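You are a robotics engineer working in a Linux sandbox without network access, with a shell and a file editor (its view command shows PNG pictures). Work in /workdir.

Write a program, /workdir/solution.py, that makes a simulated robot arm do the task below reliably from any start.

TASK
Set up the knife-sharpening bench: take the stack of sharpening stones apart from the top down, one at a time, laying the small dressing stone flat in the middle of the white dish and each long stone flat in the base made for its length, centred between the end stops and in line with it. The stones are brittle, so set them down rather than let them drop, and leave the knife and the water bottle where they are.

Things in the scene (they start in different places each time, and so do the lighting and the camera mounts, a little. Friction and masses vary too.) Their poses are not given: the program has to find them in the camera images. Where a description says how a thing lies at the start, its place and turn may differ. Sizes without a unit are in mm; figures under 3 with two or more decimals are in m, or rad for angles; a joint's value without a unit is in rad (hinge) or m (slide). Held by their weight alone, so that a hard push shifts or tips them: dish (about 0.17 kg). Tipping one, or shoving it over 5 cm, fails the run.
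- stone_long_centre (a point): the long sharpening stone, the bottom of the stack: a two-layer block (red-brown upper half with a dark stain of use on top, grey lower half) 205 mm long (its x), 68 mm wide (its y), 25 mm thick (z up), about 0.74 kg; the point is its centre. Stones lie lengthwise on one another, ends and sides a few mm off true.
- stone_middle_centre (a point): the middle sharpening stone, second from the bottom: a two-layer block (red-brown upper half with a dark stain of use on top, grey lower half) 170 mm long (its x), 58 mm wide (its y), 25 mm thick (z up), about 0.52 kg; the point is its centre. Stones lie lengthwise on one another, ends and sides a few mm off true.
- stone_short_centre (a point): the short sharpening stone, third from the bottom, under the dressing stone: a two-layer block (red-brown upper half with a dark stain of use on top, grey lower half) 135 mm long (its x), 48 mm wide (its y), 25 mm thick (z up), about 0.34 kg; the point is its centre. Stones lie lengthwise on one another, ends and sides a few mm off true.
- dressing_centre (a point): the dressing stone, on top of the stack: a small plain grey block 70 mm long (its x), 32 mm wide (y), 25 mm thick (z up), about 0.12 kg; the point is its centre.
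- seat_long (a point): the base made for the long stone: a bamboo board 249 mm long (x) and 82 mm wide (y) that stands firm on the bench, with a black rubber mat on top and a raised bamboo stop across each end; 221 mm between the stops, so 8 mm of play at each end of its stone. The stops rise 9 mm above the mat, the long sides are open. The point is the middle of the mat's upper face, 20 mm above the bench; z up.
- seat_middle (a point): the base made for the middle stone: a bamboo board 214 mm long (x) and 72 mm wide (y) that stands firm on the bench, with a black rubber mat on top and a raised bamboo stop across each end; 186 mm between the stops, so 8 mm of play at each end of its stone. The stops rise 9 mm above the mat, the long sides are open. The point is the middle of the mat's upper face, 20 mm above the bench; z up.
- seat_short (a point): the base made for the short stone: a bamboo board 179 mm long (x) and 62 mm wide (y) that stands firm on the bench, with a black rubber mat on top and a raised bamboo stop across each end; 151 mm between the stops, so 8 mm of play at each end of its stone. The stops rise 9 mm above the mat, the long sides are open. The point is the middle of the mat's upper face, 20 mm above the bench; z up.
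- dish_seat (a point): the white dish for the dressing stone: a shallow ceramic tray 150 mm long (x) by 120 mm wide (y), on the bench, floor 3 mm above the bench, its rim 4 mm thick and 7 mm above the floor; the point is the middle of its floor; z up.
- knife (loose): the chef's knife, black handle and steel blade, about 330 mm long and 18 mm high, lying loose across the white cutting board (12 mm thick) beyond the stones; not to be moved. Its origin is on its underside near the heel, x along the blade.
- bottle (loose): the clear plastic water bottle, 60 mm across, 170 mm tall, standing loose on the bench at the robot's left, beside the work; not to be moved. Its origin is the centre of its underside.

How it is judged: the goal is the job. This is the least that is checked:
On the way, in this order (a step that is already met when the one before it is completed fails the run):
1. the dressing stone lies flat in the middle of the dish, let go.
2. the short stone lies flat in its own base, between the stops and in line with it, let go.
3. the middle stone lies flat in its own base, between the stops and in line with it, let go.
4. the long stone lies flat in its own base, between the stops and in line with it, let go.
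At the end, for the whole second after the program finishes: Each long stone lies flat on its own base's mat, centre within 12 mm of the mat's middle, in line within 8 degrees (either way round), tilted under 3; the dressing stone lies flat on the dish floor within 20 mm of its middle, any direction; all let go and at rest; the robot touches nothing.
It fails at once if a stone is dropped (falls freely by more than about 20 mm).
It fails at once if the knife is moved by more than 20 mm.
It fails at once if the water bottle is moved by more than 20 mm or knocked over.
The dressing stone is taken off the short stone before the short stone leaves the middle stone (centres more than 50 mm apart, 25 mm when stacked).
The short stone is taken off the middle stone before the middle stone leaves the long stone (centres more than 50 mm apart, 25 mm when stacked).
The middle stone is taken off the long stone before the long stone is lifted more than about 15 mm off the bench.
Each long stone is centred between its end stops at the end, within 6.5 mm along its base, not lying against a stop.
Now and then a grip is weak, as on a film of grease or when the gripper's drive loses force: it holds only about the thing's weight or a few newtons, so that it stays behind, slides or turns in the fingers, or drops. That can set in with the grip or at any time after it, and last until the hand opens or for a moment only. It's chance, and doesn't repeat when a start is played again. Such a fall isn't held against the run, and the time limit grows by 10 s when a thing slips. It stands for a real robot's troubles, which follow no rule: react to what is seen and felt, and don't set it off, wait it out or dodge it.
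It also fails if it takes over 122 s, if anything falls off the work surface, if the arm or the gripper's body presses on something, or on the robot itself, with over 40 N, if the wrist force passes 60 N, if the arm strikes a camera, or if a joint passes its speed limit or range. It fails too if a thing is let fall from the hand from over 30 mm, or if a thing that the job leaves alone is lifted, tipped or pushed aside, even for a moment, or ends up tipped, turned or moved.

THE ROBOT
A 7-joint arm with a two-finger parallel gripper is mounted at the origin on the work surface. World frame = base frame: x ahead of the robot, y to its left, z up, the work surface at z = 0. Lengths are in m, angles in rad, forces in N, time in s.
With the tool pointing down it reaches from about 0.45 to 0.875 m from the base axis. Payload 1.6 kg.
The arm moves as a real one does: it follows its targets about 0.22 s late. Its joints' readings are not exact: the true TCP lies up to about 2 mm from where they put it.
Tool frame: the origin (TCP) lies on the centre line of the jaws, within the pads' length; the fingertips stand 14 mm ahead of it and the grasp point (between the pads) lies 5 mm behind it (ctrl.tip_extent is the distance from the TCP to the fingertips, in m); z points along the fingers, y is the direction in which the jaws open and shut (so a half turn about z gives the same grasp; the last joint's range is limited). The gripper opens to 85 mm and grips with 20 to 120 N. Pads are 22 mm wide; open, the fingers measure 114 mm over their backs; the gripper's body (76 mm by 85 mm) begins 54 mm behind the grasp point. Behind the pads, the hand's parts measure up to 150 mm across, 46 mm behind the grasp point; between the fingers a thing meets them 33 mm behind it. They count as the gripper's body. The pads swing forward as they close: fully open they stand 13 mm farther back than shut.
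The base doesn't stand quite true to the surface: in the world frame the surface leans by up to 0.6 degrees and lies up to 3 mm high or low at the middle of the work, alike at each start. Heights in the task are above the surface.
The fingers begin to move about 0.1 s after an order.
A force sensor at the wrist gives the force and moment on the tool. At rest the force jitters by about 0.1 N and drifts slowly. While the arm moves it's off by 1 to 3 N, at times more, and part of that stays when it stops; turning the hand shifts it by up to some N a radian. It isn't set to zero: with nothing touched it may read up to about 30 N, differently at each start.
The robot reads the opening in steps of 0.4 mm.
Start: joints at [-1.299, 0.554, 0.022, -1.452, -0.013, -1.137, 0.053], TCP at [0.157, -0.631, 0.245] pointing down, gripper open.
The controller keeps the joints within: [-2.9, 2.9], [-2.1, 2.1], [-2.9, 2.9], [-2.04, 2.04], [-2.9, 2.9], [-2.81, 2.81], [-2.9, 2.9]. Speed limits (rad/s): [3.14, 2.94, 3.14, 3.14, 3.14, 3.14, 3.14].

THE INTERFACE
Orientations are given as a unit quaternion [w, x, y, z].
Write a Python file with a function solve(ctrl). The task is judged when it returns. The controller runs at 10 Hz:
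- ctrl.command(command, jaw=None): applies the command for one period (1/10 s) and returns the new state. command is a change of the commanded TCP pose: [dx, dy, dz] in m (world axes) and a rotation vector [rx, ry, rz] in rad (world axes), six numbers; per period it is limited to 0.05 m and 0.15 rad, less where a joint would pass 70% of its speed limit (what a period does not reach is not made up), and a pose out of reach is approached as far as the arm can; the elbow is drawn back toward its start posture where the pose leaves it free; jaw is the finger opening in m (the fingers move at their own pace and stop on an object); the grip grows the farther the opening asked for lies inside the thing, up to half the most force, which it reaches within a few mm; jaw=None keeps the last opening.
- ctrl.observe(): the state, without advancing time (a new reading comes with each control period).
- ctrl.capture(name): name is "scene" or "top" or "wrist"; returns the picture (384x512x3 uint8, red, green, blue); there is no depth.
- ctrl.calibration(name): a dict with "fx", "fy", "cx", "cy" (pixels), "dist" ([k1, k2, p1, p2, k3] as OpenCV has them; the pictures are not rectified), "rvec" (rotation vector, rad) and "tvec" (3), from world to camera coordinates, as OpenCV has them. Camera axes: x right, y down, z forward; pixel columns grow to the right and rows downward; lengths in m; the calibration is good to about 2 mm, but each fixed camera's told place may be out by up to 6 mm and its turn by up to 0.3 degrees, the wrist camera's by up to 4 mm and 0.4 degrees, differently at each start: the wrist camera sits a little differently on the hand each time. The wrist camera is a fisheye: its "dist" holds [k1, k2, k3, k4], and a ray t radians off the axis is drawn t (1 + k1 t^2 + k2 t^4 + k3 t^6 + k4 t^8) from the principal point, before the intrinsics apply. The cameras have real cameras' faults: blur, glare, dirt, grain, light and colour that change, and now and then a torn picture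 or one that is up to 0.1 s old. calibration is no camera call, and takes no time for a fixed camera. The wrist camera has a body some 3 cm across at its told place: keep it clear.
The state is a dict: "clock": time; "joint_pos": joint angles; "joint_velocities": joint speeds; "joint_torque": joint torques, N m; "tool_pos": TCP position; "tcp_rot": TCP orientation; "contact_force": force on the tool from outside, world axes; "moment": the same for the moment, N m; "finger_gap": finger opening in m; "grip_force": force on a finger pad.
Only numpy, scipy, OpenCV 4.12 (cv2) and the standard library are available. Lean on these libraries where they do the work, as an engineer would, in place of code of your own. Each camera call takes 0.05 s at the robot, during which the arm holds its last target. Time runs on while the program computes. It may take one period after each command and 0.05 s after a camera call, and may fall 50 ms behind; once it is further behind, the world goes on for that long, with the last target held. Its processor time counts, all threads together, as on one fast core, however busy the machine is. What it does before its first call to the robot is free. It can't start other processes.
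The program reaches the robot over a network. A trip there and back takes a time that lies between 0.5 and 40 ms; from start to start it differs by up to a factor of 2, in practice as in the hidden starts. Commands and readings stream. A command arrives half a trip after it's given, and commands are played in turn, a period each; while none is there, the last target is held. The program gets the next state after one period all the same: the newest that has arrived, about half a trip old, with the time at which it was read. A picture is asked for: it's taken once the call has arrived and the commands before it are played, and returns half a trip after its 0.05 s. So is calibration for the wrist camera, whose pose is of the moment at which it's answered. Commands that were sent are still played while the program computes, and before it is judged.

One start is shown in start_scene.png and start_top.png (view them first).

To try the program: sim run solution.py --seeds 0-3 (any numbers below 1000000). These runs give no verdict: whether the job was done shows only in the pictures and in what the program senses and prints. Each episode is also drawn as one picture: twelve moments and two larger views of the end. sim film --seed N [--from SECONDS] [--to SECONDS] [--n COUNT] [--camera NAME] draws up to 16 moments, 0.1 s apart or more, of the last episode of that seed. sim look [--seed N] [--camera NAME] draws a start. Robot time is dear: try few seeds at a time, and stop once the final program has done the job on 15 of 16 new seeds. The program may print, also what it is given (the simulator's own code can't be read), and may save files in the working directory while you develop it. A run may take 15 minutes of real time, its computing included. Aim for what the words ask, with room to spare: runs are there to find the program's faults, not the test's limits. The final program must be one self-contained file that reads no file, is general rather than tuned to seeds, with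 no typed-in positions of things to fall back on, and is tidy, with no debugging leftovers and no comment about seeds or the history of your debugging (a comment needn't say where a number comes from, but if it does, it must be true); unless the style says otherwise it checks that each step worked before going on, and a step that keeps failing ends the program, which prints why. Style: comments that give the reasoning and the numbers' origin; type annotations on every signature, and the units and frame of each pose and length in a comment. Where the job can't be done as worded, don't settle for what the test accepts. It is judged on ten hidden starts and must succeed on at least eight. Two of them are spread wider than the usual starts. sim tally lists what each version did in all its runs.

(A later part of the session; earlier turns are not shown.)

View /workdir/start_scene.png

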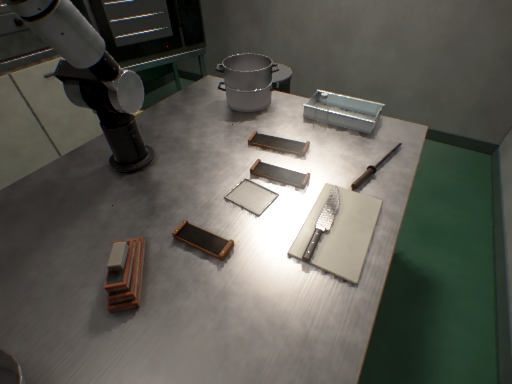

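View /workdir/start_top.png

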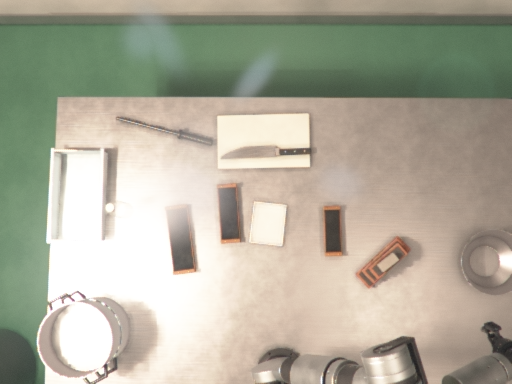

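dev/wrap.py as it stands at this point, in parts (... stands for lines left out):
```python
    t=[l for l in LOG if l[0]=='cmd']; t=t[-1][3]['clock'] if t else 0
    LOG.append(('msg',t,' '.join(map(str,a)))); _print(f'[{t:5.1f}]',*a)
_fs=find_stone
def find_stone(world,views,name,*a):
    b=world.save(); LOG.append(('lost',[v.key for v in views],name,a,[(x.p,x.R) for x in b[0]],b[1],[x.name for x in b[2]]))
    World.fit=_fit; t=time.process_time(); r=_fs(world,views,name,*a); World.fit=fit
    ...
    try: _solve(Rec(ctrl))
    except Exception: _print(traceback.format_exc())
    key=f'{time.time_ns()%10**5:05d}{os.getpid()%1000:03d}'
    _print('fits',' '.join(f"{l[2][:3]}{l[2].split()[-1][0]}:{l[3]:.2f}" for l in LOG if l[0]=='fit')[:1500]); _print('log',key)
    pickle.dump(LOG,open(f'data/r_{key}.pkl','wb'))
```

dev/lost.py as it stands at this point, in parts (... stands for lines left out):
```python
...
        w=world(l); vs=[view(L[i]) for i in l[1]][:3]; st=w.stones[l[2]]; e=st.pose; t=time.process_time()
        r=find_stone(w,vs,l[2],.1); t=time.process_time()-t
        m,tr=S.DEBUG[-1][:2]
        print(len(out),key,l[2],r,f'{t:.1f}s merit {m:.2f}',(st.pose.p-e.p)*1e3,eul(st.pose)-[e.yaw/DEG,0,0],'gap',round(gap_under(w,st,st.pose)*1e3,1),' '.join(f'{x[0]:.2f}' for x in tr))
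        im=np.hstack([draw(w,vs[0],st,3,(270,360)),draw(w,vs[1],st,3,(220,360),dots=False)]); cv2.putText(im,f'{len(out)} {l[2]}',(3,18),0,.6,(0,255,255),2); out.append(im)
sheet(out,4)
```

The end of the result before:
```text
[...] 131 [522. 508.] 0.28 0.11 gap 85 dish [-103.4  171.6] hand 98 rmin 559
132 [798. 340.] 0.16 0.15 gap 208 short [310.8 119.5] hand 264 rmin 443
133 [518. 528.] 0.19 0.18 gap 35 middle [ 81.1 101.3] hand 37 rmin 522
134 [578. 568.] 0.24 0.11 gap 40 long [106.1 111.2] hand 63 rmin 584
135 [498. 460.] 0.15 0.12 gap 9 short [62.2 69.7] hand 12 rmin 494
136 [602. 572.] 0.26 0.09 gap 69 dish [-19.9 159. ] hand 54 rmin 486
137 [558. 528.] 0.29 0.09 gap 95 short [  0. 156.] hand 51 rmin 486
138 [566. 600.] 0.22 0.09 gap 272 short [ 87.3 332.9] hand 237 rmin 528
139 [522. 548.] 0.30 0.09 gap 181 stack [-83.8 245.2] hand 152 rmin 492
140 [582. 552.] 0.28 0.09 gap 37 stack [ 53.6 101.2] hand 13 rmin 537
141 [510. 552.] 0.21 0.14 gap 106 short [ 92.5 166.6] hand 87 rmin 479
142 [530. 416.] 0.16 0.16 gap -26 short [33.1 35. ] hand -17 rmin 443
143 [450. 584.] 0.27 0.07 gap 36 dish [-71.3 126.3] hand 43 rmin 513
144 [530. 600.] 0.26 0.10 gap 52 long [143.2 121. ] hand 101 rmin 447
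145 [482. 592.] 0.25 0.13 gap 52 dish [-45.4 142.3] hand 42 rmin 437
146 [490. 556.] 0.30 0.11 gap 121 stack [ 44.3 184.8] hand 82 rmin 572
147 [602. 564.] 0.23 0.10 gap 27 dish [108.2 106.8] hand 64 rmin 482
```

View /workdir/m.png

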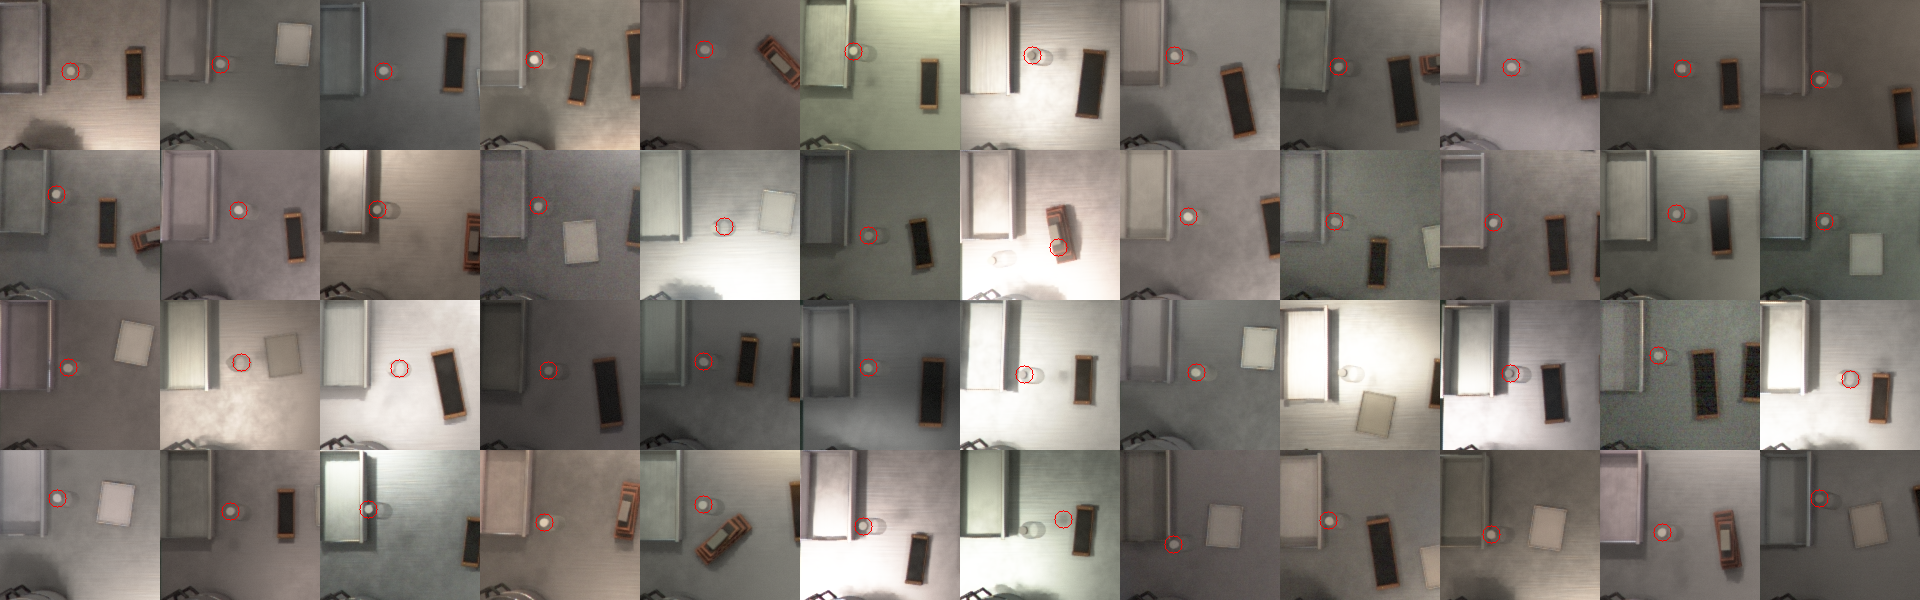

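```bash
cd /workdir; export OMP_NUM_THREADS=1; python - <<'E'
s=open('dev/part1.py').read()
def rep(a,b):
    global s
    assert s.count(a)==1,(s.count(a),a); s=s.replace(a,b)
# ---- bottle
a=s.index("def find_bottle("); b=s.index("def find_outlines(")
s=s[:a]+'''def find_bottle(plan: Plan, views: Sequence[View], allowed: Array) -> Array | None:
    """Where (x, y in m, world) the clear bottle stands, by the round outline of its cap."""
    x, y = np.meshgrid(*[CELL * np.arange(-6, 7)] * 2)
    ring = np.exp(-((np.hypot(x, y) - CAP_RADIUS) / CELL) ** 2) * np.exp(2j * np.arctan2(y, x))
    ring /= abs(ring).sum()
    cosines, sines = cv2.split(pooled_edges(plan, views, BOTTLE_HEIGHT))
    # A disc has edges in all directions, so it shows in both; a corner or a line in only one.
    score = np.minimum(cv2.filter2D(cosines, -1, ring.real), cv2.filter2D(sines, -1, ring.imag)) * allowed
    DEBUG.append(score)
    return plan.xy[np.unravel_index(score.argmax(), score.shape)] if score.max() > 0.06 else None


'''+s[b:]
rep('''        self.cov = np.zeros((6 * len''','''        self.bottle: Array | None = None  # x, y in m, world frame
        self.cov = np.zeros((6 * len''')
a=s.index("    def terrain("); b=s.index("    def edges(self")
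s=s[:a]+'''    def others(self, body: Body) -> list[Body]:
        return [each for each in self.located if each is not body]

    def terrain(self, points: Array, bodies: Sequence[Body]) -> Array:
        """World z (m) of the top of the bodies, or of the bench, at the points' x, y (world)."""
        flat = points.reshape(-1, 3)
        depth, _ = self.cast(bodies, flat * [1, 1, 0] + [0, 0, 1], np.tile([0.0, 0.0, -1.0], (len(flat), 1)))
        bench = flat[:, 2] - self.bench.pose.inv().apply(flat)[:, 2]
        return np.maximum(1 - depth, bench).reshape(points.shape[:-1])

    def gap_under(self, stone: Body, pose: Pose, bodies: Sequence[Body] | None = None) -> float:
        """How far (m) a stone at pose (world) floats over the bodies, by default all others.

        Negative if it is sunk in. Its rim is left out, so that a touch at its side is no support.
        """
        face = grid(*(np.ptp(stone.boxes[0], axis=0)[:2] - 6 * MM), 0.010)
        points = pose.apply(np.vstack([face + [0, 0, side * THICKNESS / 2] for side in (-1, 1)]))
        under = self.terrain(points, self.others(stone) if bodies is None else bodies)
        return float((points[:, 2] - under).min())

    def bottle_gap(self, points: Array) -> Array:
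        """How far (m) points (world) are from the bottle's side, seen from above."""
        if self.bottle is None:
            return np.full(points.shape[:-1], np.inf)
        return np.linalg.norm(points[..., :2] - self.bottle, axis=-1) - BOTTLE_RADIUS

    def doubt(self, body: Body, shift: float, angle: float) -> None:
        """Allow for a body having slid by about shift (m) and turned by angle (rad) on its support."""
        self.reset(body, body.pose, [shift, shift, 0, 0, 0, angle], on=body, axes=np.eye(3))

'''+s[b:]
# ---- move grid next to box
a=s.index("def grid("); b=s.index("def find_stone("); g=s[a:b]; s=s[:a]+s[b:]
rep("class Body:",g+"class Body:")
# ---- search
a=s.index("    stone, (length, width) = world.stones[name], STONE_SIZES[name]\n    expected")
s=s[:a]+'''    stone, (length, width) = world.stones[name], STONE_SIZES[name]
    expected, unchanged = stone.pose, world.save()
    world.located = world.others(stone)
    views = [world.with_known_edges_masked(view) for view in views]
    plan = Plan(world, expected.p[:2], (radius + length / 2 + 0.015,) * 2)
    allowed = np.linalg.norm(plan.xy - plan.centre, axis=-1) < radius
    bench, bases = world.bench.pose.p[2], [world.seats[each] for each in BASE_SIZES]
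    highest = world.terrain(grid(2 * radius, 2 * radius, 0.02) + expected.p, world.located).max() - bench

    def misfit(pose: Pose) -> float:
        """By how much (m) the stone at pose (world) would float, or be sunk into a base or the bench.

        Loose things may have been knocked out of its way.
        """
        return max(world.gap_under(stone, pose), -world.gap_under(stone, pose, bases), 0)

    suggested = []
    for top in np.arange(THICKNESS, max(highest + THICKNESS, width) + 0.006, 0.0125):
        flat, on_edge = find_outlines(plan, views, top, [(length, width), (length, THICKNESS)], allowed, 2)
        for outlines, roll, tall in ((flat, 0, THICKNESS), (on_edge, np.pi / 2, width)):
            suggested += [(score, Pose.at(x, y, bench + top - tall / 2, yaw) @ rolled(roll))
                          for score, (x, y, yaw) in outlines]
    guesses = [expected]
    for _, pose in sorted(suggested, key=lambda each: -each[0]):
        if (len(guesses) < 7 and all(separation(pose, other) > 0.015 for other in guesses)
                and misfit(pose) < 0.022):  # m; a tilted stone's level outline is that far out
            guesses.append(pose)
    before = world.save()

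    def attempt(guess: Pose, shift: float, roll: float) -> tuple[float, Pose]:
        """The merit and pose (world) of a fit from guess, unsure by shift (m) and roll (rad)."""
        world.restore(before)
        world.reset(stone, guess, [shift] * 3 + [roll, roll / 2, roll / 3], on=world.bench)
        world.fit(views, stone, enough=0)
        return world.evidence(views, stone) - max(0, misfit(stone.pose) - 4 * MM) / 0.03, stone.pose

    tried = sorted((attempt(guess, 6 * MM, 12 * DEG) for guess in guesses), key=lambda each: -each[0])
    if tried[0][0] < 0.75:  # only a stone with its red border and stain in sight scores more
        # An outline tells neither a steep lean nor which face is up: try those on the best two.
        for (_, pose), angle in itertools.product(tried[:2], (0, -30, 30, 90, 180, 270)):
            guess = pose @ rolled(angle * DEG)
            if name != "dressing" or angle < 180:  # its opposite faces are alike
                lift = -world.gap_under(stone, guess) if angle % 180 == 90 else 0
                tried.append(attempt(guess.raised(lift), 5 * MM, 10 * DEG))
    merit, _ = attempt(max(tried, key=lambda each: each[0])[1], 2 * MM, 4 * DEG)
    DEBUG.append((merit, tried, guesses))
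    if merit < (0.08 if name == "dressing" else 0.2):
        world.restore(unchanged)
        return False
    gap = world.gap_under(stone, stone.pose)
    if abs(gap) < 5 * MM:  # what it rests on gives its height better than the pictures do
        stone.pose = stone.pose.raised(-gap)
    return True


DEBUG = []
'''
open('dev/part1.py','w').write(s)
E
cat > dev/part2.py <<'E'


# ---------------------------------------------------------------------------------- motion

PERIOD = 0.1  # s per command
DOWNWARD = rolled(np.pi)  # the tool frame in an upright frame at the TCP
ACCELERATION = 1.0  # m/s^2 at most: adds only a tenth of a stone's weight to the load on the grip
TURN_RATE = 1.2  # rad/s at most, under the interface's 1.5
EASY_REACH = 0.47  # m from the base axis; nearer in, the elbow has to swing out sideways
BUMP_FORCE = 20.0  # N: well over a stone's weight (7 N) and the sensor's errors, half of what fails
WEAK_GRIP = 30.0  # N on a pad, half of what a sound grip gives


class Mishap(Exception):
    """Something went wrong that another try may put right."""


def ease(fraction: Array) -> Array:
    """Rises smoothly from 0 to 1; its greatest slope is 1.5 and its greatest curvature 6."""
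    fraction = np.clip(fraction, 0, 1)
    return fraction * fraction * (3 - 2 * fraction)


def route(start: Pose, end: Pose, speed: float) -> list[Pose]:
    """TCP poses (world), one a period, from start to end at up to speed (m/s).

    The way is straight, which keeps it back from the knife, but bows outward where it would cut
    inside the arm's reach. The hand never turns through yaw = pi, past the last joint's range.
    """
    # Yaw, and the lean from straight down as a rotation vector.
    first, last = (np.r_[pose.yaw, rotvec_of(turn([0, 0, -pose.yaw]) @ pose.R @ DOWNWARD.R.T)]
                   for pose in (start, end))
    distance = 1.05 * np.linalg.norm(end.p - start.p)  # with room for the bow
    duration = max(1.5 * distance / speed, np.sqrt(6 * distance / ACCELERATION),
                   1.5 * np.linalg.norm(last - first) / TURN_RATE)
    count = max(2, int(np.ceil(duration / PERIOD)))
    done = ease(np.arange(1, count + 1) / count)
    points = start.p + done[:, None] * (end.p - start.p)
    radius, ends = np.hypot(*points.T[:2]), [np.hypot(*pose.p[:2]) for pose in (start, end)]
    to_arc = np.interp(done, [0, 1], ends) - radius
    short = np.interp(done, [0, 1], np.minimum(ends, EASY_REACH)) - radius
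    bow = np.clip(np.max(short / (to_arc + 1e-6)), 0, 1)  # the share of a full arc that is needed
    points[:, :2] *= (1 + bow * to_arc / radius)[:, None]
    return [Pose(point, turn([0, 0, yaw]) @ turn(lean)) @ DOWNWARD
            for point, (yaw, *lean) in zip(points, first + done[:, None] * (last - first))]


class Arm:
    """Moves the hand through absolute poses (TCP, world frame) and watches force and grip."""

    def __init__(self, ctrl: Any) -> None:
        self.ctrl = ctrl
        self.state = ctrl.observe()
        self.target = self.tcp  # the pose last commanded
        self.jaw = FULL_GAP  # m, the opening last commanded
        self.held_gap: float | None = None  # m, the opening on the stone in the hand
        self.force_zero = np.array(self.state["contact_force"])  # N, world axes

    @property
    def tcp(self) -> Pose:
        """The pose (world) that the joints report."""
        w, x, y, z = self.state["tcp_rot"]
        return Pose(np.array(self.state["tool_pos"]), Rotation.from_quat([x, y, z, w]).as_matrix())

    @property
    def force(self) -> Array:
        """The change in the force from outside since the hand last settled (N, world axes)."""
        return self.state["contact_force"] - self.force_zero

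    @property
    def gap(self) -> float:
        """The jaws' opening, m."""
        return float(self.state["finger_gap"])

    def step(self, pose: Pose) -> None:
        """Command pose (world) for one period; a stone that has left the hand is a mishap."""
        change = np.r_[pose.p - self.target.p, rotvec_of(pose.R @ self.target.R.T)]
        self.state, self.target = self.ctrl.command(change, self.jaw), pose
        # With nothing between them the jaws close on, or the pads bear no load at all.
        if self.held_gap is not None and (self.gap < self.held_gap - 3 * MM or self.state["grip_force"] < 0.05):
            self.held_gap = None
            raise Mishap("it slipped out of the fingers")

    def follow(self, poses: Sequence[Pose], limit: float = BUMP_FORCE) -> None:
        """Command the poses (world) in turn; on a force over limit (N), back off."""
        for pose in poses:
            self.step(pose)
            if np.linalg.norm(self.force) > limit:
                self.step(self.tcp.nudged(np.r_[3 * MM * unit(self.force), 0, 0, 0]))
                raise Mishap("the hand bumped into something")

    def move(self, goal: Pose, speed: float, limit: float = BUMP_FORCE) -> None:
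        """Head for goal (world) at up to speed (m/s); returns while the arm is still catching up."""
        self.follow(route(self.target, goal, speed), limit)

    def settle(self) -> None:
        """Wait until the hand stands still, make up what the controller left out, zero the force."""
        goal = self.target
        for _ in range(4):
            for waited in range(15):
                before = self.tcp
                self.follow([self.target])
                if waited >= 2 and separation(before, self.tcp) < 0.6 * MM:
                    break
            if separation(goal, self.tcp) < 2.5 * MM:  # the joints stop up to 1.5 mm short as it is
                self.force_zero = np.array(self.state["contact_force"])
                return
            self.target = self.tcp
            self.move(goal, 0.08)
        self.target = self.tcp
        raise Mishap(f"the arm cannot reach {np.round(goal.p, 3)}")

    def creep(self, poses: Sequence[Pose], threshold: float) -> bool:
        """Command closely spaced poses (world) until threshold (N) pushes up; true if it did.

        Contact is stiff, some 13 N/mm, and the arm runs on for its lag of 0.22 s, so steps of 1 mm
        press with about 25 N and steps of 0.5 mm with half that, until the last ones are taken back.
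        """
        passed = [self.target] * 3
        for pose in [*poses, poses[-1], poses[-1]]:
            self.step(pose)
            if self.force[2] > threshold:
                self.step(passed[-3])
                return True
            passed.append(pose)
        return False

    def set_jaw(self, opening: float) -> None:
        """Ask for opening (m) and wait until the fingers have stopped."""
        self.jaw = opening
        for waited in range(15):
            before = self.gap
            self.step(self.target)
            if waited >= 2 and abs(self.gap - before) < 0.5 * MM:
                return

    def squeeze(self, width: float) -> None:
        """Close on a stone width (m) wide, slowly at the last: at full pace it gets a 30 N jolt."""
        for inside in (-3, -2, 0, 2, 4):
            self.jaw = width - inside * MM
            # The pads tip forward as they squeeze; rising a little keeps them from pressing down.
            self.step(self.target.raised(0.3 * MM if inside >= 0 else 0))
        self.set_jaw(max(0, width - 0.012))

    def let_go(self, spare: float) -> None:
        """Open the jaws by spare (m), little enough to touch nothing beside the stone."""
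        self.held_gap = None
        self.set_jaw(min(FULL_GAP, self.gap + spare))

    def view(self, camera: str) -> View:
        """The median of three pictures, which is free of tears and has less grain."""
        a, b, c = (self.ctrl.capture(camera) for _ in range(3))
        image = np.maximum(np.minimum(a, b), np.minimum(np.maximum(a, b), c))
        calibration = self.ctrl.calibration(camera)
        self.state = self.ctrl.observe()
        return View(camera, image, calibration, make_hand(self.tcp, self.gap))


# ---------------------------------------------------------------------------------- planning

KNIFE_HEIGHT = 0.030  # m: the board's 12 mm and the knife's 18; stones are carried over no less
CARRY_CLEARANCE = 0.020  # m under a carried stone: little, so that it does not fall far if it slips
FREE_SPEED, CARRY_SPEED, LIFT_SPEED, NEAR_SPEED = 0.55, 0.33, 0.12, 0.06  # m/s
WRIST_OFFSET = 0.294  # m behind the TCP, from a fit to the joint readings


def working_yaw(pose: Pose) -> float:
    """The hand's yaw (rad, world) in line with a thing at pose (world).

    Of the two it is the one that faces outward, which keeps the last joint well inside its range.
    """
    outward = np.arctan2(pose.p[1], pose.p[0]) / 3
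    return float(outward + (pose.yaw - outward + np.pi / 2) % np.pi - np.pi / 2)


def facing_out(pose: Pose) -> Pose:
    """pose (world), turned end for end if need be, so that its x axis has the working yaw."""
    return pose if np.cos(pose.yaw - working_yaw(pose)) > 0 else pose @ Pose.at(yaw=np.pi)


def quarter_turns(pose: Pose) -> int:
    """Quarter turns about its length that bring pose's z axis nearest to its parent's; odd: on edge."""
    return int(np.argmax([(pose @ rolled(k * np.pi / 2)).R[2, 2] for k in range(4)]))


def can_lean(tcp: Pose) -> bool:
    """Whether the hand's lean at tcp (world) keeps the wrist where the elbow can fold to.

    Near the bench that is no closer than about 0.42 m to the base axis.
    """
    wrist = tcp.apply(np.array([0, 0, -WRIST_OFFSET]))
    return bool(np.hypot(*wrist[:2]) > min(0.42, np.hypot(*tcp.p[:2]) - 0.015))


def hand_outline(gap: float) -> Array:
    """Points (m, tool frame) where the hand would first touch something, jaws gap (m) apart.

    The sizes are the task's, with a millimetre or two to spare.
    """
    tip, pad = tip_reach(gap), gap / 2
    # Half-spans along x and y, and z: pad, finger, link, knuckle, body, and on up to the wrist.
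    rings = [(0.012, pad + 0.001, tip), (0.012, pad + 0.009, tip), (0.009, pad + 0.016, tip - 0.006),
             (0.016, pad + 0.022, tip - 0.033), (0.020, 0.065 + 0.011 * gap / FULL_GAP, -0.051),
             (0.040, 0.044, -0.059), (0.045, 0.045, -0.13), (0.045, 0.045, -0.2), (0.05, 0.05, -WRIST_OFFSET)]
    points = [[along * x, side * y, z] for x, y, z in rings for along in (-1, 0, 1) for side in (-1, 1)]
    camera = grid(0.034, 0.034, 0.04) + [0.071, -0.018, -0.112]  # under its told place
    return np.vstack([points, camera])


def room(world: World, stone: Body, tcp: Pose, gaps: Sequence[float]) -> tuple[float, float]:
    """The hand's clearance (m) over other things and beside the bottle, at tcp (world) and gaps (m)."""
    points = tcp.apply(np.vstack([hand_outline(gap) for gap in gaps]))
    return (float((points[:, 2] - world.terrain(points, world.others(stone))).min()),
            float(world.bottle_gap(points[points[:, 2] < BOTTLE_HEIGHT + 0.01]).min(initial=np.inf)))


@dataclass
class Release:
    """Where and how to let go of a stone."""
    tcp: Pose  # world frame, as the stone touches down
    spare: float  # m by which the jaws open
    rest: Pose  # world frame, of the stone once it lies
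    support: Body


def plan_release(world: World, name: str, hold: Pose) -> Release:
    """How to lay down a stone that is held at hold (tool frame)."""
    length, width = STONE_SIZES[name]
    turns = quarter_turns(DOWNWARD @ hold)
    if hold.R[0, 0] < 0:  # count its length the hand's way
        hold, turns = hold @ Pose.at(yaw=np.pi), -turns % 4
    if turns % 2 == 0:
        # The hand leans to level a stone that has swung, as far as the arm can.
        seat, face_up = world.seats[name], rolled(turns * np.pi / 2)
        flat = facing_out(seat.pose) @ Pose.at(z=THICKNESS / 2)
        swing = -np.arcsin((DOWNWARD @ hold).R[2, 0])
        options = [(flat @ pitched(left) @ face_up).raised(length / 2 * abs(np.sin(left))) @ hold.inv()
                   for left in swing * np.linspace(0, 1, 5)]
        return Release(next(filter(can_lean, options), options[-1]), 0.012, flat @ face_up, seat)
    # A stone that fell on its edge is set down on a long corner, leaning past its balance, and
    # lowered off the withdrawing finger. A base lifts this clear enough for the leaning hand.
    lean, releases = np.arctan2(width, THICKNESS) - 14 * DEG, []
    for base, flip in itertools.product(BASE_SIZES, (0, np.pi)) if name == "dressing" else [(name, 0)]:
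        held = hold @ rolled(flip)
        side = np.sign((DOWNWARD @ held).R[1, 2])  # the way its upper face looks
        flat = facing_out(world.seats[base].pose) @ Pose.at(z=THICKNESS / 2)
        corner = Pose.at(y=side * width / 2, z=-THICKNESS / 2)
        tcp = flat @ corner @ rolled(-side * lean) @ corner.inv() @ held.inv()
        releases.append(Release(tcp, 0.005, flat, world.seats[base]))
    return max(releases, key=lambda each: min(room(world, world.stones[name], each.tcp, [THICKNESS])))


@dataclass
class Grasp:
    """Where and how to take a stone."""
    tcp: Pose  # world frame
    width: float  # m, of the stone between the pads
    opening: float  # m, of the jaws on the way in


def plan_grasp(world: World, name: str) -> Grasp:
    """The deepest, most central grasp across a stone that leaves the hand room, here and at its seat.

    On the stack the first choice will mostly do; the rest are for the bottle or a fallen stone.
    """
    stone, (length, width), height = world.stones[name], STONE_SIZES[name], THICKNESS
    turns = quarter_turns(stone.pose)
    if turns % 2:
        width, height = height, width
    frame = facing_out(stone.pose @ rolled(turns * np.pi / 2))
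    level = np.arctan2(frame.R[2, 0], frame.R[2, 2])  # the pitch that takes out the stone's own
    # Each choice is a cost and a value: the pads' depth on the stone (m), the offset along it (m),
    # the jaws' spare opening (m) and the hand's pitch on the stone (rad).
    depths = [(0, 0.0205), (1, 0.017), (2, 0.014), (4, 0.011), (7, 0.008), (11, 0.0055), (15, 0.004)]
    offsets = [((abs(x) / 0.012) ** 1.5, x) for x in np.array([0, 12, -12, 25, -25, 40, -40, 52, -52]) * MM
               if abs(x) < length / 2 - 0.015]
    spares = [(0, 0.020), (1, 0.012), (3, 0.007)]
    pitches = [(0, 0.0), (2, level)] if abs(level) > 3 * DEG else [(0, 0.0)]
    best, least = None, 45.0  # the cost beyond which it is not worth trying
    for choice in sorted(itertools.product(depths, offsets, spares, pitches),
                         key=lambda each: sum(cost for cost, _ in each)):
        costs, (depth, offset, spare, pitch) = zip(*choice)
        if sum(costs) >= least:
            break
        opening = min(FULL_GAP, width + spare)
        tcp = (frame @ Pose.at(offset, 0, height / 2 - depth) @ pitched(pitch)
               @ Pose.at(z=tip_reach(width)) @ DOWNWARD)
        below, beside = room(world, stone, tcp, [opening, width])
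        if below < -1.5 * MM or not can_lean(tcp):  # that little is made up by going in by feel
            continue
        release = plan_release(world, name, tcp.inv() @ stone.pose)
        below_there, beside_there = room(world, stone, release.tcp, [width + release.spare, width])
        # Each millimetre short of 2 over things, or of 6 beside the bottle, costs.
        short = np.maximum(np.array([2, 2, 6, 6]) - np.array([below, below_there, beside, beside_there]) / MM, 0)
        cost = sum(costs) + short @ [3, 3, 1.5, 1.5]
        if cost < least:
            best, least = Grasp(tcp, width, opening), cost
    if best is None:
        raise Failure(f"there is no room for the hand to take the {stone.name} and lay it flat")
    return best


def low_road(world: World, name: str, hold: Pose, start: Pose, end: Pose) -> list[Pose]:
    """TCP poses (world) from over start to over end that keep hand and stone just clear of things.

    The stone is held at hold (tool frame).
    """
    stone, (length, width) = world.stones[name], STONE_SIZES[name]
    way = route(start, end, CARRY_SPEED)

    def swept(margin: float) -> Array:
        """Points (m, world) of the hand and of the stone grown by margin (m), at each pose."""
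        face = grid(length + 2 * margin, width + 2 * margin, 0.018)
        points = [hold.apply(face + [0, 0, side * THICKNESS / 2]) for side in (-1, 1)]
        points = np.vstack([*points, hand_outline(width)])
        return np.array([tcp.apply(points) for tcp in way])

    points = swept(0.02)
    ground = np.maximum(world.terrain(points, world.others(stone)), KNIFE_HEIGHT)
    rise = (ground - points[..., 2]).max(1)
    # It goes over the bottle if it would pass it closer than 8 mm and than it has to at either end.
    points = swept(0)
    gaps = np.where(points[..., 2] + rise[:, None] < BOTTLE_HEIGHT, world.bottle_gap(points), np.inf).min(1)
    close = gaps < min(8 * MM, gaps[0] - MM, gaps[-1] - MM)
    rise = np.where(close, BOTTLE_HEIGHT - points[..., 2].min(1), rise)
    heights = np.array([tcp.p[2] for tcp in way]) + rise + CARRY_CLEARANCE
    # Ramps of 12 mm a period at most; widening each top before averaging keeps it from cutting in.
    steps = np.arange(len(way))
    heights = (heights - 0.012 * abs(steps[:, None] - steps)).max(1)
    heights = uniform_filter1d(maximum_filter1d(heights, 3, mode="nearest"), 3, mode="nearest")
    return [tcp.raised(height - tcp.p[2]) for tcp, height in zip(way, heights)]


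# ---------------------------------------------------------------------------------- the job

LOOK_HEIGHT = 0.18  # m, of the TCP: the open fingers pass over the bottle, a long base is all in sight
TRIES = 6  # grips per stone
LATE = 102.0  # s: from then on, another grip might not be done within the task's 122 s


class Job:
    """Surveys the bench, then takes the stones from the stack to their seats."""

    def __init__(self, ctrl: Any) -> None:
        self.world = World()
        self.arm = Arm(ctrl)
        self.to_do = list(STONE_SIZES)  # the stones not known to be seated, from the top down
        self.hold: Pose | None = None  # tool frame, of the stone last gripped and not yet laid down

    def run(self) -> None:
        view: View | None = self.survey()
        while self.to_do:
            self.seat(self.to_do[0], view)
            self.to_do.pop(0)
            view = None

    # ------------------------------------------------------------------ looking

    def look(self) -> View:
        """A wrist picture from where the hand is heading."""
        self.arm.settle()
        self.world.allow_for_arm_error()
        return self.arm.view("wrist")

    def look_at(self, pose: Pose, aside: float = 0.0) -> View:
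        """Take the empty hand over a thing at pose (world), or aside (m) across it, and look."""
        arm = self.arm
        tcp = Pose.at(*pose.p[:2], LOOK_HEIGHT, working_yaw(pose)) @ Pose.at(y=aside) @ DOWNWARD
        tcp.p[:2] *= max(1, (EASY_REACH - 0.03) / np.hypot(*tcp.p[:2]))  # up here it reaches farther in
        if arm.target.p[2] < LOOK_HEIGHT - 0.005:
            arm.move(arm.target.raised(LOOK_HEIGHT - arm.target.p[2]), 0.3)
        arm.jaw = FULL_GAP
        if separation(arm.target, tcp) > 0.02:
            arm.move(tcp, FREE_SPEED)
        return self.look()

    def survey(self) -> View:
        """Find the bases, the stack, the dish and the bottle; returns the picture of the stack."""
        world, arm = self.world, self.arm
        calibrated = world.calibrate_wrist(arm.view("wrist"))
        top, scene = arm.view("top"), arm.view("scene")
        # The bench within the task's 3 mm and 0.6 degrees, about the middle of the arm's reach.
        world.reset(world.bench, Pose.at(0.55), [0, 0, 1.7 * MM, 0.3 * DEG, 0.3 * DEG, 0])
        plan = Plan(world, world.bench.pose.p[:2], (0.38, 0.80))
        spots = find_layout(plan, [top])
        for name in BASE_SIZES:
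            world.lay(world.seats[name], spots[name], MAT_HEIGHT, 0.012, 3 * DEG)
            world.fit([top], world.seats[name])
        world.lay(world.stack, spots["stack"], 0, 0.008, 3 * DEG)
        for level, stone in enumerate(reversed(world.stones.values())):
            world.reset(stone, world.stack.pose @ Pose.at(z=THICKNESS * (level + 0.5)),
                        [4 * MM, 3 * MM, 0.2 * MM, 0, 0, 2.5 * DEG], on=world.stack)

        views = [top, scene]
        for base in sorted((world.seats[name] for name in BASE_SIZES), key=lambda each: each.pose.p[1]):
            for aside in (0, 0.05, -0.05):  # glare falls elsewhere from another place
                view = self.look_at(base.pose, aside)
                calibrated = calibrated or world.calibrate_wrist(view)
                if world.fit([view], base, enough=0.6) >= 0.6:
                    break
            else:
                raise Failure(f"the wrist camera does not see the {base.name} where the top camera does")
            world.fit([scene], base)
            views.append(view)
        views.append(self.look_at(world.stack.pose))
        world.fit(views[-1:], world.stones["short"])  # the dressing stone shows best against it

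        # The dish and the bottle are faint, so they are sought in all the pictures at once.
        free = plan.within_reach()
        for spot in spots.values():
            free &= np.linalg.norm(plan.xy - spot[:2], axis=-1) > 0.08
        (score, spot), = find_outlines(plan, views, DISH_RISE, [DISH_SIZE], free, 1)[0]
        world.lay(world.seats["dressing"], spot, DISH_FLOOR, 0.006, 3 * DEG)
        if score < 0.22 or world.fit(views, world.seats["dressing"]) < 0.5:  # clutter scores up to 0.2
            raise Failure("the dish does not show in the pictures")
        free &= np.linalg.norm(plan.xy - spot[:2], axis=-1) > 0.1
        left = (plan.xy[..., 1] > 0.3) & (plan.xy[..., 0] > 0.3)  # "at the robot's left, beside the work"
        world.bottle = find_bottle(plan, views, free & left)
        if world.bottle is None:
            print("The bottle does not show; going on without steering round it.")
        return views[-1]

    def locate(self, name: str, view: View | None, lost: bool) -> View:
        """Fit a stone where it should be or, if it is lost or not there, search for it.

        view is a wrist picture from where the hand stands, if there is one; one is returned.
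        """
        world, stone = self.world, self.world.stones[name]
        view = view or self.look_at(stone.pose)
        world.doubt(stone, 1.5 * MM, DEG)  # taking a stone off it may have dragged it
        if not lost and world.fit([view], stone, enough=0.72) >= 0.72:
            return view
        views = [view, self.arm.view("scene")]
        for aside, radius in ((0.07, 0.1), (-0.1, 0.2)):
            views.append(self.look_at(stone.pose, aside))
            if find_stone(world, views, name, radius):
                break
        else:
            raise Failure(f"the {stone.name} cannot be found")
        # It may have knocked loose things on its way down; seated stones are then checked again.
        for other, body in [*world.stones.items(), ("dressing", world.seats["dressing"])]:
            if lost and body is not stone and np.linalg.norm(body.pose.p - stone.pose.p) < 0.15:
                world.doubt(body, 5 * MM, 3 * DEG)
                world.fit(views, body, enough=0.75)
                if other not in self.to_do:
                    self.to_do.append(other)
        return views[-1]

    def is_seated(self, name: str, view: View, strict: bool) -> bool:
        """Whether a stone lies in its seat, within 55% of the task's tolerances if strict, else 85%."""
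        stone, seat = self.world.stones[name], self.world.seats[name]
        if np.linalg.norm(stone.pose.p - seat.pose.p) > 0.04:
            return False
        self.world.fit([view], seat, enough=0.6)
        local, share = seat.pose.inv() @ stone.pose, 0.55 if strict else 0.85
        x, y, z = local.p
        # One picture tells the tilt poorly, but a tilted stone also stands high, on a stop or the rim.
        if z > THICKNESS / 2 + 3 * MM or abs(local.R[2, 2]) < np.cos((12 if name == "dressing" else 4) * DEG):
            return False
        if name == "dressing":
            return bool(np.hypot(x, y) < share * 0.020)
        return bool(abs(x) < share * 0.0065 and np.hypot(x, y) < share * 0.012
                    and abs(local.R[1, 0]) < np.sin(share * 8 * DEG))

    def check_hold(self, name: str, view: View) -> tuple[float, float]:
        """Update the hold from a picture; returns how far the stone has slid (m) and swung (rad)."""
        world, stone, tcp, hold = self.world, self.world.stones[name], view.hand.pose, self.hold
        before = world.save()

        def fitted(guess: Pose, slide: float, swing: float) -> tuple[float, Pose]:
            """The share of edges found and the hold (tool frame), from a guess unsure by m and rad."""
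            # Between the pads it can only slide along them and swing about the jaws' axis.
            world.restore(before)
            world.reset(stone, tcp @ guess, [slide, 0.6 * MM, slide, 0.3 * DEG, swing, 0.7 * DEG], axes=tcp.R)
            return world.fit([view], stone), tcp.inv() @ stone.pose

        share, seen = fitted(hold, 3 * MM, 3 * DEG)
        if share < 0.8:
            guesses = [Pose(hold.p + [0, 0, 6 * MM], pitched(angle * DEG).R @ hold.R)
                       for angle in (0, -12, 12, -25, 25)]
            best = max((fitted(guess, 5 * MM, 7 * DEG) for guess in guesses), key=lambda each: each[0])
            if best[0] > max(share + 0.08, 0.6):
                seen = best[1]
        swung = rotvec_of(seen.R @ hold.R.T)[1]
        if abs(swung) * STONE_SIZES[name][0] / 2 < 3.5 * MM:  # at its end: less than a picture can tell
            swung, (_, self.hold) = 0.0, fitted(Pose(seen.p, hold.R), 2 * MM, 0.2 * DEG)
        else:
            _, self.hold = fitted(seen, 2 * MM, 2 * DEG)
        return float(np.linalg.norm(self.hold.p - hold.p)), float(abs(swung))

    # ------------------------------------------------------------------ handling

    def seat(self, name: str, view: View | None) -> None:
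        """Put a stone in its seat, and go on until it is seen to lie well there."""
        stone, lost, laid, trouble = self.world.stones[name], False, 0, ""
        for attempt in range(TRIES + 1):
            view = self.locate(name, view, lost)
            if self.is_seated(name, view, strict=laid < 2 and self.arm.state["clock"] < LATE):
                if name != "dressing" and stone.pose.R[2, 2] < 0:
                    print(f"The {stone.name} turned over as it fell, and lies grey side up.")
                return
            if attempt == TRIES:
                raise Failure(f"the {stone.name} is not seated after {TRIES} grips: {trouble}")
            try:
                self.grip(name)
                self.carry(name)
                self.lay_down(name, plan_release(self.world, name, self.hold))
                lost, laid, trouble = False, laid + 1, "it keeps lying off centre"
            except Mishap as mishap:
                print(f"{stone.name}: {mishap}")
                # The same trouble twice suggests that the stone is not where it seemed to be.
                lost, trouble = self.recover(name) or str(mishap) == trouble, str(mishap)
            view = None

    def grip(self, name: str) -> None:
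        """Take hold of a stone, and check the grip by the jaws' opening and force."""
        arm, world, stone = self.arm, self.world, self.world.stones[name]
        grasp = plan_grasp(world, name)
        clear = grasp.tcp @ Pose.at(z=-0.027)  # the fingertips just over the stone
        overhead = clear.raised(max(0, arm.target.p[2] - clear.p[2]))
        if separation(arm.target, overhead) > 0.02:
            arm.move(overhead, CARRY_SPEED)
        arm.jaw = grasp.opening
        arm.move(clear, 0.3)
        arm.settle()
        arm.move(grasp.tcp @ Pose.at(z=-3 * MM), NEAR_SPEED, limit=10.0)
        arm.creep([grasp.tcp @ Pose.at(z=z * MM) for z in (-2, -1, 0)], threshold=4.0)
        arm.squeeze(grasp.width)
        if abs(arm.gap + MM - grasp.width) > 3 * MM:  # the pads give by about 1 mm
            if abs(arm.gap + MM + grasp.width - STONE_SIZES[name][1] - THICKNESS) < 3 * MM:
                # It measures its other side: it lies a quarter turn from how it seemed to.
                turned = stone.pose @ rolled(np.pi / 2)
                stone.pose = turned.raised(-world.gap_under(stone, turned))
            raise Mishap(f"the jaws stopped at {arm.gap / MM:.0f} mm, not {grasp.width / MM:.0f}")
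        if arm.state["grip_force"] < WEAK_GRIP:
            raise Mishap(f"the grip came to only {arm.state['grip_force']:.1f} N")
        hold = arm.tcp.inv() @ stone.pose
        arm.held_gap, self.hold = arm.gap, Pose(hold.p * [1, 0, 1], hold.R)  # the jaws have centred it

    def carry(self, name: str) -> None:
        """Lift the gripped stone, check that it hangs safely, and take it to just over its seat."""
        arm, world = self.arm, self.world
        way = low_road(world, name, self.hold, arm.target, plan_release(world, name, self.hold).tcp)
        arm.move(arm.target.raised(way[0].p[2] - arm.target.p[2]), LIFT_SPEED)
        slid, swung = self.check_hold(name, self.look())
        if slid > 8 * MM or swung > 10 * DEG or arm.state["grip_force"] < WEAK_GRIP:
            raise Mishap(f"it hangs badly ({slid / MM:.0f} mm, {swung / DEG:.0f} degrees, "
                         f"{arm.state['grip_force']:.0f} N)")
        release = plan_release(world, name, self.hold)
        way = low_road(world, name, self.hold, arm.target, release.tcp)
        if way[0].p[2] > arm.target.p[2] + 4 * MM:  # it hangs lower than it did
            arm.move(way[0], LIFT_SPEED)
        arm.follow(way)
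        arm.move(release.tcp.raised(CARRY_CLEARANCE + 0.005), LIFT_SPEED)  # clear, even if it has slid
        view = self.look()
        self.check_hold(name, view)
        world.fit([view], release.support, enough=0.6)

    def lay_down(self, name: str, release: Release) -> None:
        """Lower the held stone until it is felt to rest, and let go."""
        arm = self.arm
        if separation(arm.target, release.tcp.raised(arm.target.p[2] - release.tcp.p[2])) > 5 * MM:
            arm.move(release.tcp.raised(CARRY_CLEARANCE), NEAR_SPEED, limit=12.0)  # level it first
        arm.move(release.tcp.raised(6 * MM), NEAR_SPEED, limit=12.0)
        arm.settle()
        # 2 N is four times what the reading wanders at this pace. A weak grip may yield to less,
        # but 7 mm under the expected height the stone is down in any case.
        arm.creep([release.tcp.raised(z * MM) for z in (5, 4, 3, *np.arange(2.5, -7, -0.5))], threshold=2.0)
        self.hold = None
        arm.let_go(release.spare)
        self.world.reset(self.world.stones[name], release.rest,
                         [4 * MM, 3 * MM, 0.7 * MM, 0.5 * DEG, 0.5 * DEG, 2 * DEG], on=release.support)
        self.withdraw()

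    def withdraw(self) -> None:
        """Back a leaning hand off along its fingers; going straight up, it would hook the stone."""
        if self.arm.target.R[2, 2] > -np.cos(8 * DEG):
            self.arm.move(self.arm.target @ Pose.at(z=-0.03), NEAR_SPEED)

    def recover(self, name: str) -> bool:
        """Free the hand after a mishap and note where the stone should be; true if it fell far."""
        arm, world, stone = self.arm, self.world, self.world.stones[name]
        rest, fell_far = stone.pose, False
        if self.hold is not None:
            held = arm.tcp @ self.hold
            rest = Pose.at(*held.p, held.yaw) @ rolled(-quarter_turns(held) * np.pi / 2)
            rest = rest.raised(-world.gap_under(stone, rest))
            fell_far = True
            if arm.held_gap is not None:  # still in the hand: set it down where it is
                try:
                    self.lay_down(name, Release(rest @ self.hold.inv(), 0.012, rest, world.bench))
                except Mishap as mishap:
                    print(f"{stone.name}: {mishap}")
            fell_far = np.linalg.norm(rest.p - self.picked) > 8 * MM
        self.hold = None
        arm.let_go(0.016)
        self.withdraw()
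        world.reset(stone, rest, [4 * MM, 4 * MM, MM, 2 * DEG, DEG, 3 * DEG], on=world.bench)
        return bool(fell_far)


def solve(ctrl: Any) -> None:
    """Do the job, or print why it could not be done."""
    try:
        Job(ctrl).run()
    except (Failure, Mishap) as failure:
        print(f"Stopped: {failure}.")
E
python - <<'E'
s=open('dev/part2.py').read()
def rep(a,b):
    global s
    assert s.count(a)==1,(s.count(a),a); s=s.replace(a,b)
a=s.index("    def recover("); b=s.index("\n\ndef solve")
s=s[:a]+'''    def recover(self, name: str, last_rest: Pose) -> bool:
        """Free the hand after a mishap and note where the stone should be.

        True if that is not back where it last lay, at last_rest (world), so that it may lie anyhow.
        """
        arm, world, stone = self.arm, self.world, self.world.stones[name]
        rest, moved = stone.pose, False
        if self.hold is not None:
            held = arm.tcp @ self.hold
            rest = Pose.at(*held.p, held.yaw) @ rolled(-quarter_turns(held) * np.pi / 2)
            rest = rest.raised(-world.gap_under(stone, rest))
            moved = bool(np.linalg.norm(rest.p - last_rest.p) > 8 * MM)
        if arm.held_gap is not None:  # still in the hand: set it down where it is
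            try:
                self.lay_down(name, Release(rest @ self.hold.inv(), 0.012, rest, world.bench))
                return moved
            except Mishap as mishap:
                print(f"{stone.name}: {mishap}")
        self.hold = None
        arm.let_go(0.02)
        self.withdraw()
        world.reset(stone, rest, [4 * MM, 4 * MM, MM, 2 * DEG, DEG, 3 * DEG], on=world.bench)
        return moved
'''+s[b:]
rep('''            try:
                self.grip(name)''','''            last_rest = stone.pose
            try:
                self.grip(name)''')
rep("self.recover(name) or","self.recover(name, last_rest) or")
open('dev/part2.py','w').write(s)
s=open('dev/part1.py').read()
rep('''    def calibrate_wrist(self, view: View) -> float:
        """Learn the wrist camera's mount from the open pads; returns the share of edges found."""''','''    def calibrate_wrist(self, view: View) -> bool:
        """Learn the wrist camera's mount from the open pads; true if they showed clearly."""''')
rep('''enough=0.7)
        self.located = located
        return share''','''enough=0.88)
        self.located = located
        return share >= 0.88''')
open('dev/part1.py','w').write(s)
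s=open('dev/wrap.py').read()
rep("#INJECT",'''_ch=Job.check_hold
def ch(self,name,view):
    h=self.hold; r=_ch(self,name,view)
    if r[0]>.0025 or r[1]: print(name,'hold',h.p*1e3,self.hold.p*1e3,round(r[1]/DEG,1),'g',round(self.arm.state['grip_force'],1))
    return r
Job.check_hold=ch
_is=Job.is_seated
def iss(self,name,view,strict):
    r=_is(self,name,view,strict); l=self.world.seats[name].pose.inv()@self.world.stones[name].pose
    if np.linalg.norm(l.p)<.04: print(name,'seated',r,l.p*1e3,Rotation.from_matrix(l.R).as_euler('ZYX',degrees=True),'touch',TOUCH[-1:])
    return r
Job.is_seated=iss
TOUCH=[]
_cr=Arm.creep
def cr(self,poses,threshold):
    r=_cr(self,poses,threshold)
    if len(poses)>5: TOUCH.append((r,round(float(self.tcp.p[2]-poses[0].p[2])*1e3+5,1)))
    elif r: print('grasp touched',(self.tcp.p-poses[-1].p)*1e3)
    return r
Arm.creep=cr
_pg=plan_grasp
def plan_grasp(w,name):
    t=time.process_time(); g=_pg(w,name); h=g.tcp.inv()@w.stones[name].pose; d=(tip_reach(g.width)-h.p[2])*1e3+12.5; e=Rotation.from_matrix((g.tcp@DOWNWARD).R).as_euler('ZYX',degrees=True)
    if abs(h.p[0])>.001 or abs(d-20.5)>.5 or abs(e[1:]).max()>3 or g.opening<min(.085,g.width+.019): print(name,'grasp x %.0f depth %.1f open %.0f w %.0f'%(h.p[0]*1e3,d,(g.opening-g.width)*1e3,g.width*1e3),e,round(time.process_time()-t,2))
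    return g
_sv=Job.survey
def sv(self):
    r=_sv(self); w=self.world; sc=DEBUG[-1]; m=sc.copy(); j,i=np.unravel_index(m.argmax(),m.shape); m[max(0,j-10):j+10,max(0,i-10):i+10]=0
    print('bottle',None if w.bottle is None else w.bottle*1e3,'%.2f/%.2f'%(sc.max(),m.max()),'rmin',round(min(np.hypot(*b.pose.p[:2]) for b in w.located),3)); return r
Job.survey=sv
#INJECT''')
s=s.replace("""_print('fits',' '.join(f"{l[2][:3]}{l[2].split()[-1][0]}:{l[3]:.2f}" for l in LOG if l[0]=='fit')[:1500])""","""_print('lowfits',' '.join(f"{l[2][:3]}{l[2].split()[-1][0]}:{l[3]:.2f}" for l in LOG if l[0]=='fit' and l[3]<.8)[:500],end=' ')""")
open('dev/wrap.py','w').write(s)
E
sh dev/build.sh; sed -i 's/gap_under(w,st,st.pose)/w.gap_under(st,st.pose)/' dev/lost.py; python dev/lost.py 83182336 37703338 90898335 20205334 | cut -c1-130; python dev/pg.py 83182336 37703338 90898335 20205334
```

```text
0 83182336 dressing True 0.9s merit 0.39 [10.3 41.9  1.9] [20.9  0.7 -0. ] gap 0.0 0.37 0.21 -0.08 -0.15 -0.20 -0.33 -0.37 0.37 0.
1 83182336 short True 1.0s merit 0.98 [ -2.1 -15.2  12.5] [-2.7 13.8  0.7] gap 0.0 0.98 0.98 0.98 -0.18 -0.71 -0.74 -0.83
2 83182336 middle True 1.4s merit 0.92 [28.1 19.3  4. ] [ 4.1  0.7 -9.4] gap -44.7 0.92 0.43 -0.09 -0.16 -0.59 -0.72 -1.06
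3 83182336 long True 1.3s merit 0.86 [6.9 5.7 0.9] [ 3.9 -0.1  0.1] gap -0.0 0.85 0.85 -0.30 -0.42 -0.44 -0.84
4 37703338 dressing True 1.0s merit 0.12 [ 0.9  1.1 73.7] [ 0.3  1.  -1.5] gap 0.0 0.14 0.07 0.05 0.00 -0.00 -0.09 -0.34 0.12 0.09
5 37703338 dressing True 0.9s merit 0.19 [-5.1 33.6 -0.7] [55.3 -1.9 -0.3] gap -0.0 0.19 0.17 -0.27 -0.31 -0.45 -0.50 -0.68 0.19 0
6 37703338 short True 1.1s merit 0.81 [-17.1 -10.9  -1.9] [-3.7  0.1  1.9] gap 0.0 0.80 0.80 -0.51 -0.71 -0.75 -0.89 -1.50
7 37703338 middle True 1.2s merit 0.88 [  5.4 -13.7   2. ] [ 0.8  0.1 -3.7] gap -0.0 0.88 0.85 -0.40 -0.41 -0.44 -0.79
8 37703338 long True 1.5s merit 0.77 [20.2 16.   5.5] [ -0.7  -0.3 -10.3] gap 0.0 0.77 0.77 0.30 -0.29 -1.10 -1.15 -1.19
9 90898335 dressing True 1.0s merit 0.29 [24.2 -1.1  5.7] [0.4 0.5 3.7] gap 0.0 0.30 0.29 0.14 -0.32 -0.33 -0.50 -0.53 0.30 0.25 0
10 90898335 short True 1.0s merit 1.60 [-0.3 44.2 -1. ] [10.6 -0.1 -0.2] gap -0.0 1.60 -0.41 -0.62 -0.68 -0.70 -0.79 -1.67
11 90898335 middle True 1.3s merit 1.01 [ -6.2 -12.9  14. ] [ -0.4  -3.9 -20.3] gap 0.0 1.00 1.00 1.00 0.74 -0.16 -0.22 -0.50
12 90898335 long True 1.5s merit 1.16 [19.5 29.6  9.6] [  4.    2.2 -15. ] gap 0.0 1.16 1.16 0.08 -0.01 -0.84 -1.07 -1.28
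13 20205334 dressing True 0.9s merit 0.36 [-1.3 -7.5 -0.6] [-8.  -0.8  0.3] gap -0.0 0.36 0.27 0.23 0.22 0.18 -0.06 0.35 0.10 0.19
14 20205334 short True 2.3s merit 0.53 [-41.6  29.3  -2.2] [ 17.9   0.2 178.3] gap -0.0 -0.10 -0.14 -0.19 -0.22 -0.59 -0.63 -0.69 
15 20205334 middle True 1.3s merit 1.08 [ -9.3 -19.3  12.8] [ 4.1 -8.7 -5.7] gap -0.0 1.09 1.08 -0.34 -0.53 -0.65 -0.79 -0.94
16 20205334 long True 1.6s merit 1.15 [  4.8 -50.4   9.3] [-15.2   0.5  18.2] gap 0.0 1.16 1.14 -0.50 -0.53 -0.60 -0.72 -1.17
0 dressing [ 0.  -0.   8.4] depth 17.0 open 20 [ 8.3  0.7 -0. ] 0.01
1 short [-0.   0.   2.9] depth 20.5 open 20 [-21.1  13.8   0.7] 0.0
2 middle [52. -0. 16.] depth 5.5 open 20 [-7.2  0.7 -9.4] 0.11
3 long [ 0.   0.  15.1] depth 4.0 open 17 [-10.6  -0.1   0.1] 0.1
4 dressing [ 0.  -0.   4.9] depth 20.5 open 20 [11.2  1.  -1.5] 0.0
5 dressing [-0.   0.   4.9] depth 20.5 open 20 [57.  -1.9 -0.3] 0.0
6 short [-52.    0.   17.9] depth 5.5 open 20 [3.7 0.1 1.9] 0.11
7 middle [-0.  0.  1.] depth 20.5 open 12 [ 9.5  0.1 -3.7] 0.0
8 long [ 0.   0.  13.6] depth 5.5 open 17 [ -4.   -0.3 -10.3] 0.09
9 dressing [ 0.  -0.  11.4] depth 14.0 open 20 [15.1  0.5  3.7] 0.01
10 short [0.  0.  2.9] depth 20.5 open 20 [13.5 -0.1 -0.2] 0.0
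11 middle [12.  -0.   4.5] depth 17.0 open 20 [ 24.2  -3.9 -20.3] 0.02
12 long [ 0.   0.  -1.4] depth 20.5 open 17 [ 17.3   2.2 -15. ] 0.0
13 dressing [0.  0.  4.9] depth 20.5 open 20 [11.7 -0.8  0.3] 0.0
14 short [-0.  -0.   2.9] depth 20.5 open 20 [57.6  0.2 -1.7] 0.0
15 middle [0. 0. 1.] depth 20.5 open 20 [42.2 -8.7 -5.7] 0.0
16 long [0.  0.  2.1] depth 17.0 open 17 [-14.3   0.5  18.2] 0.01
```

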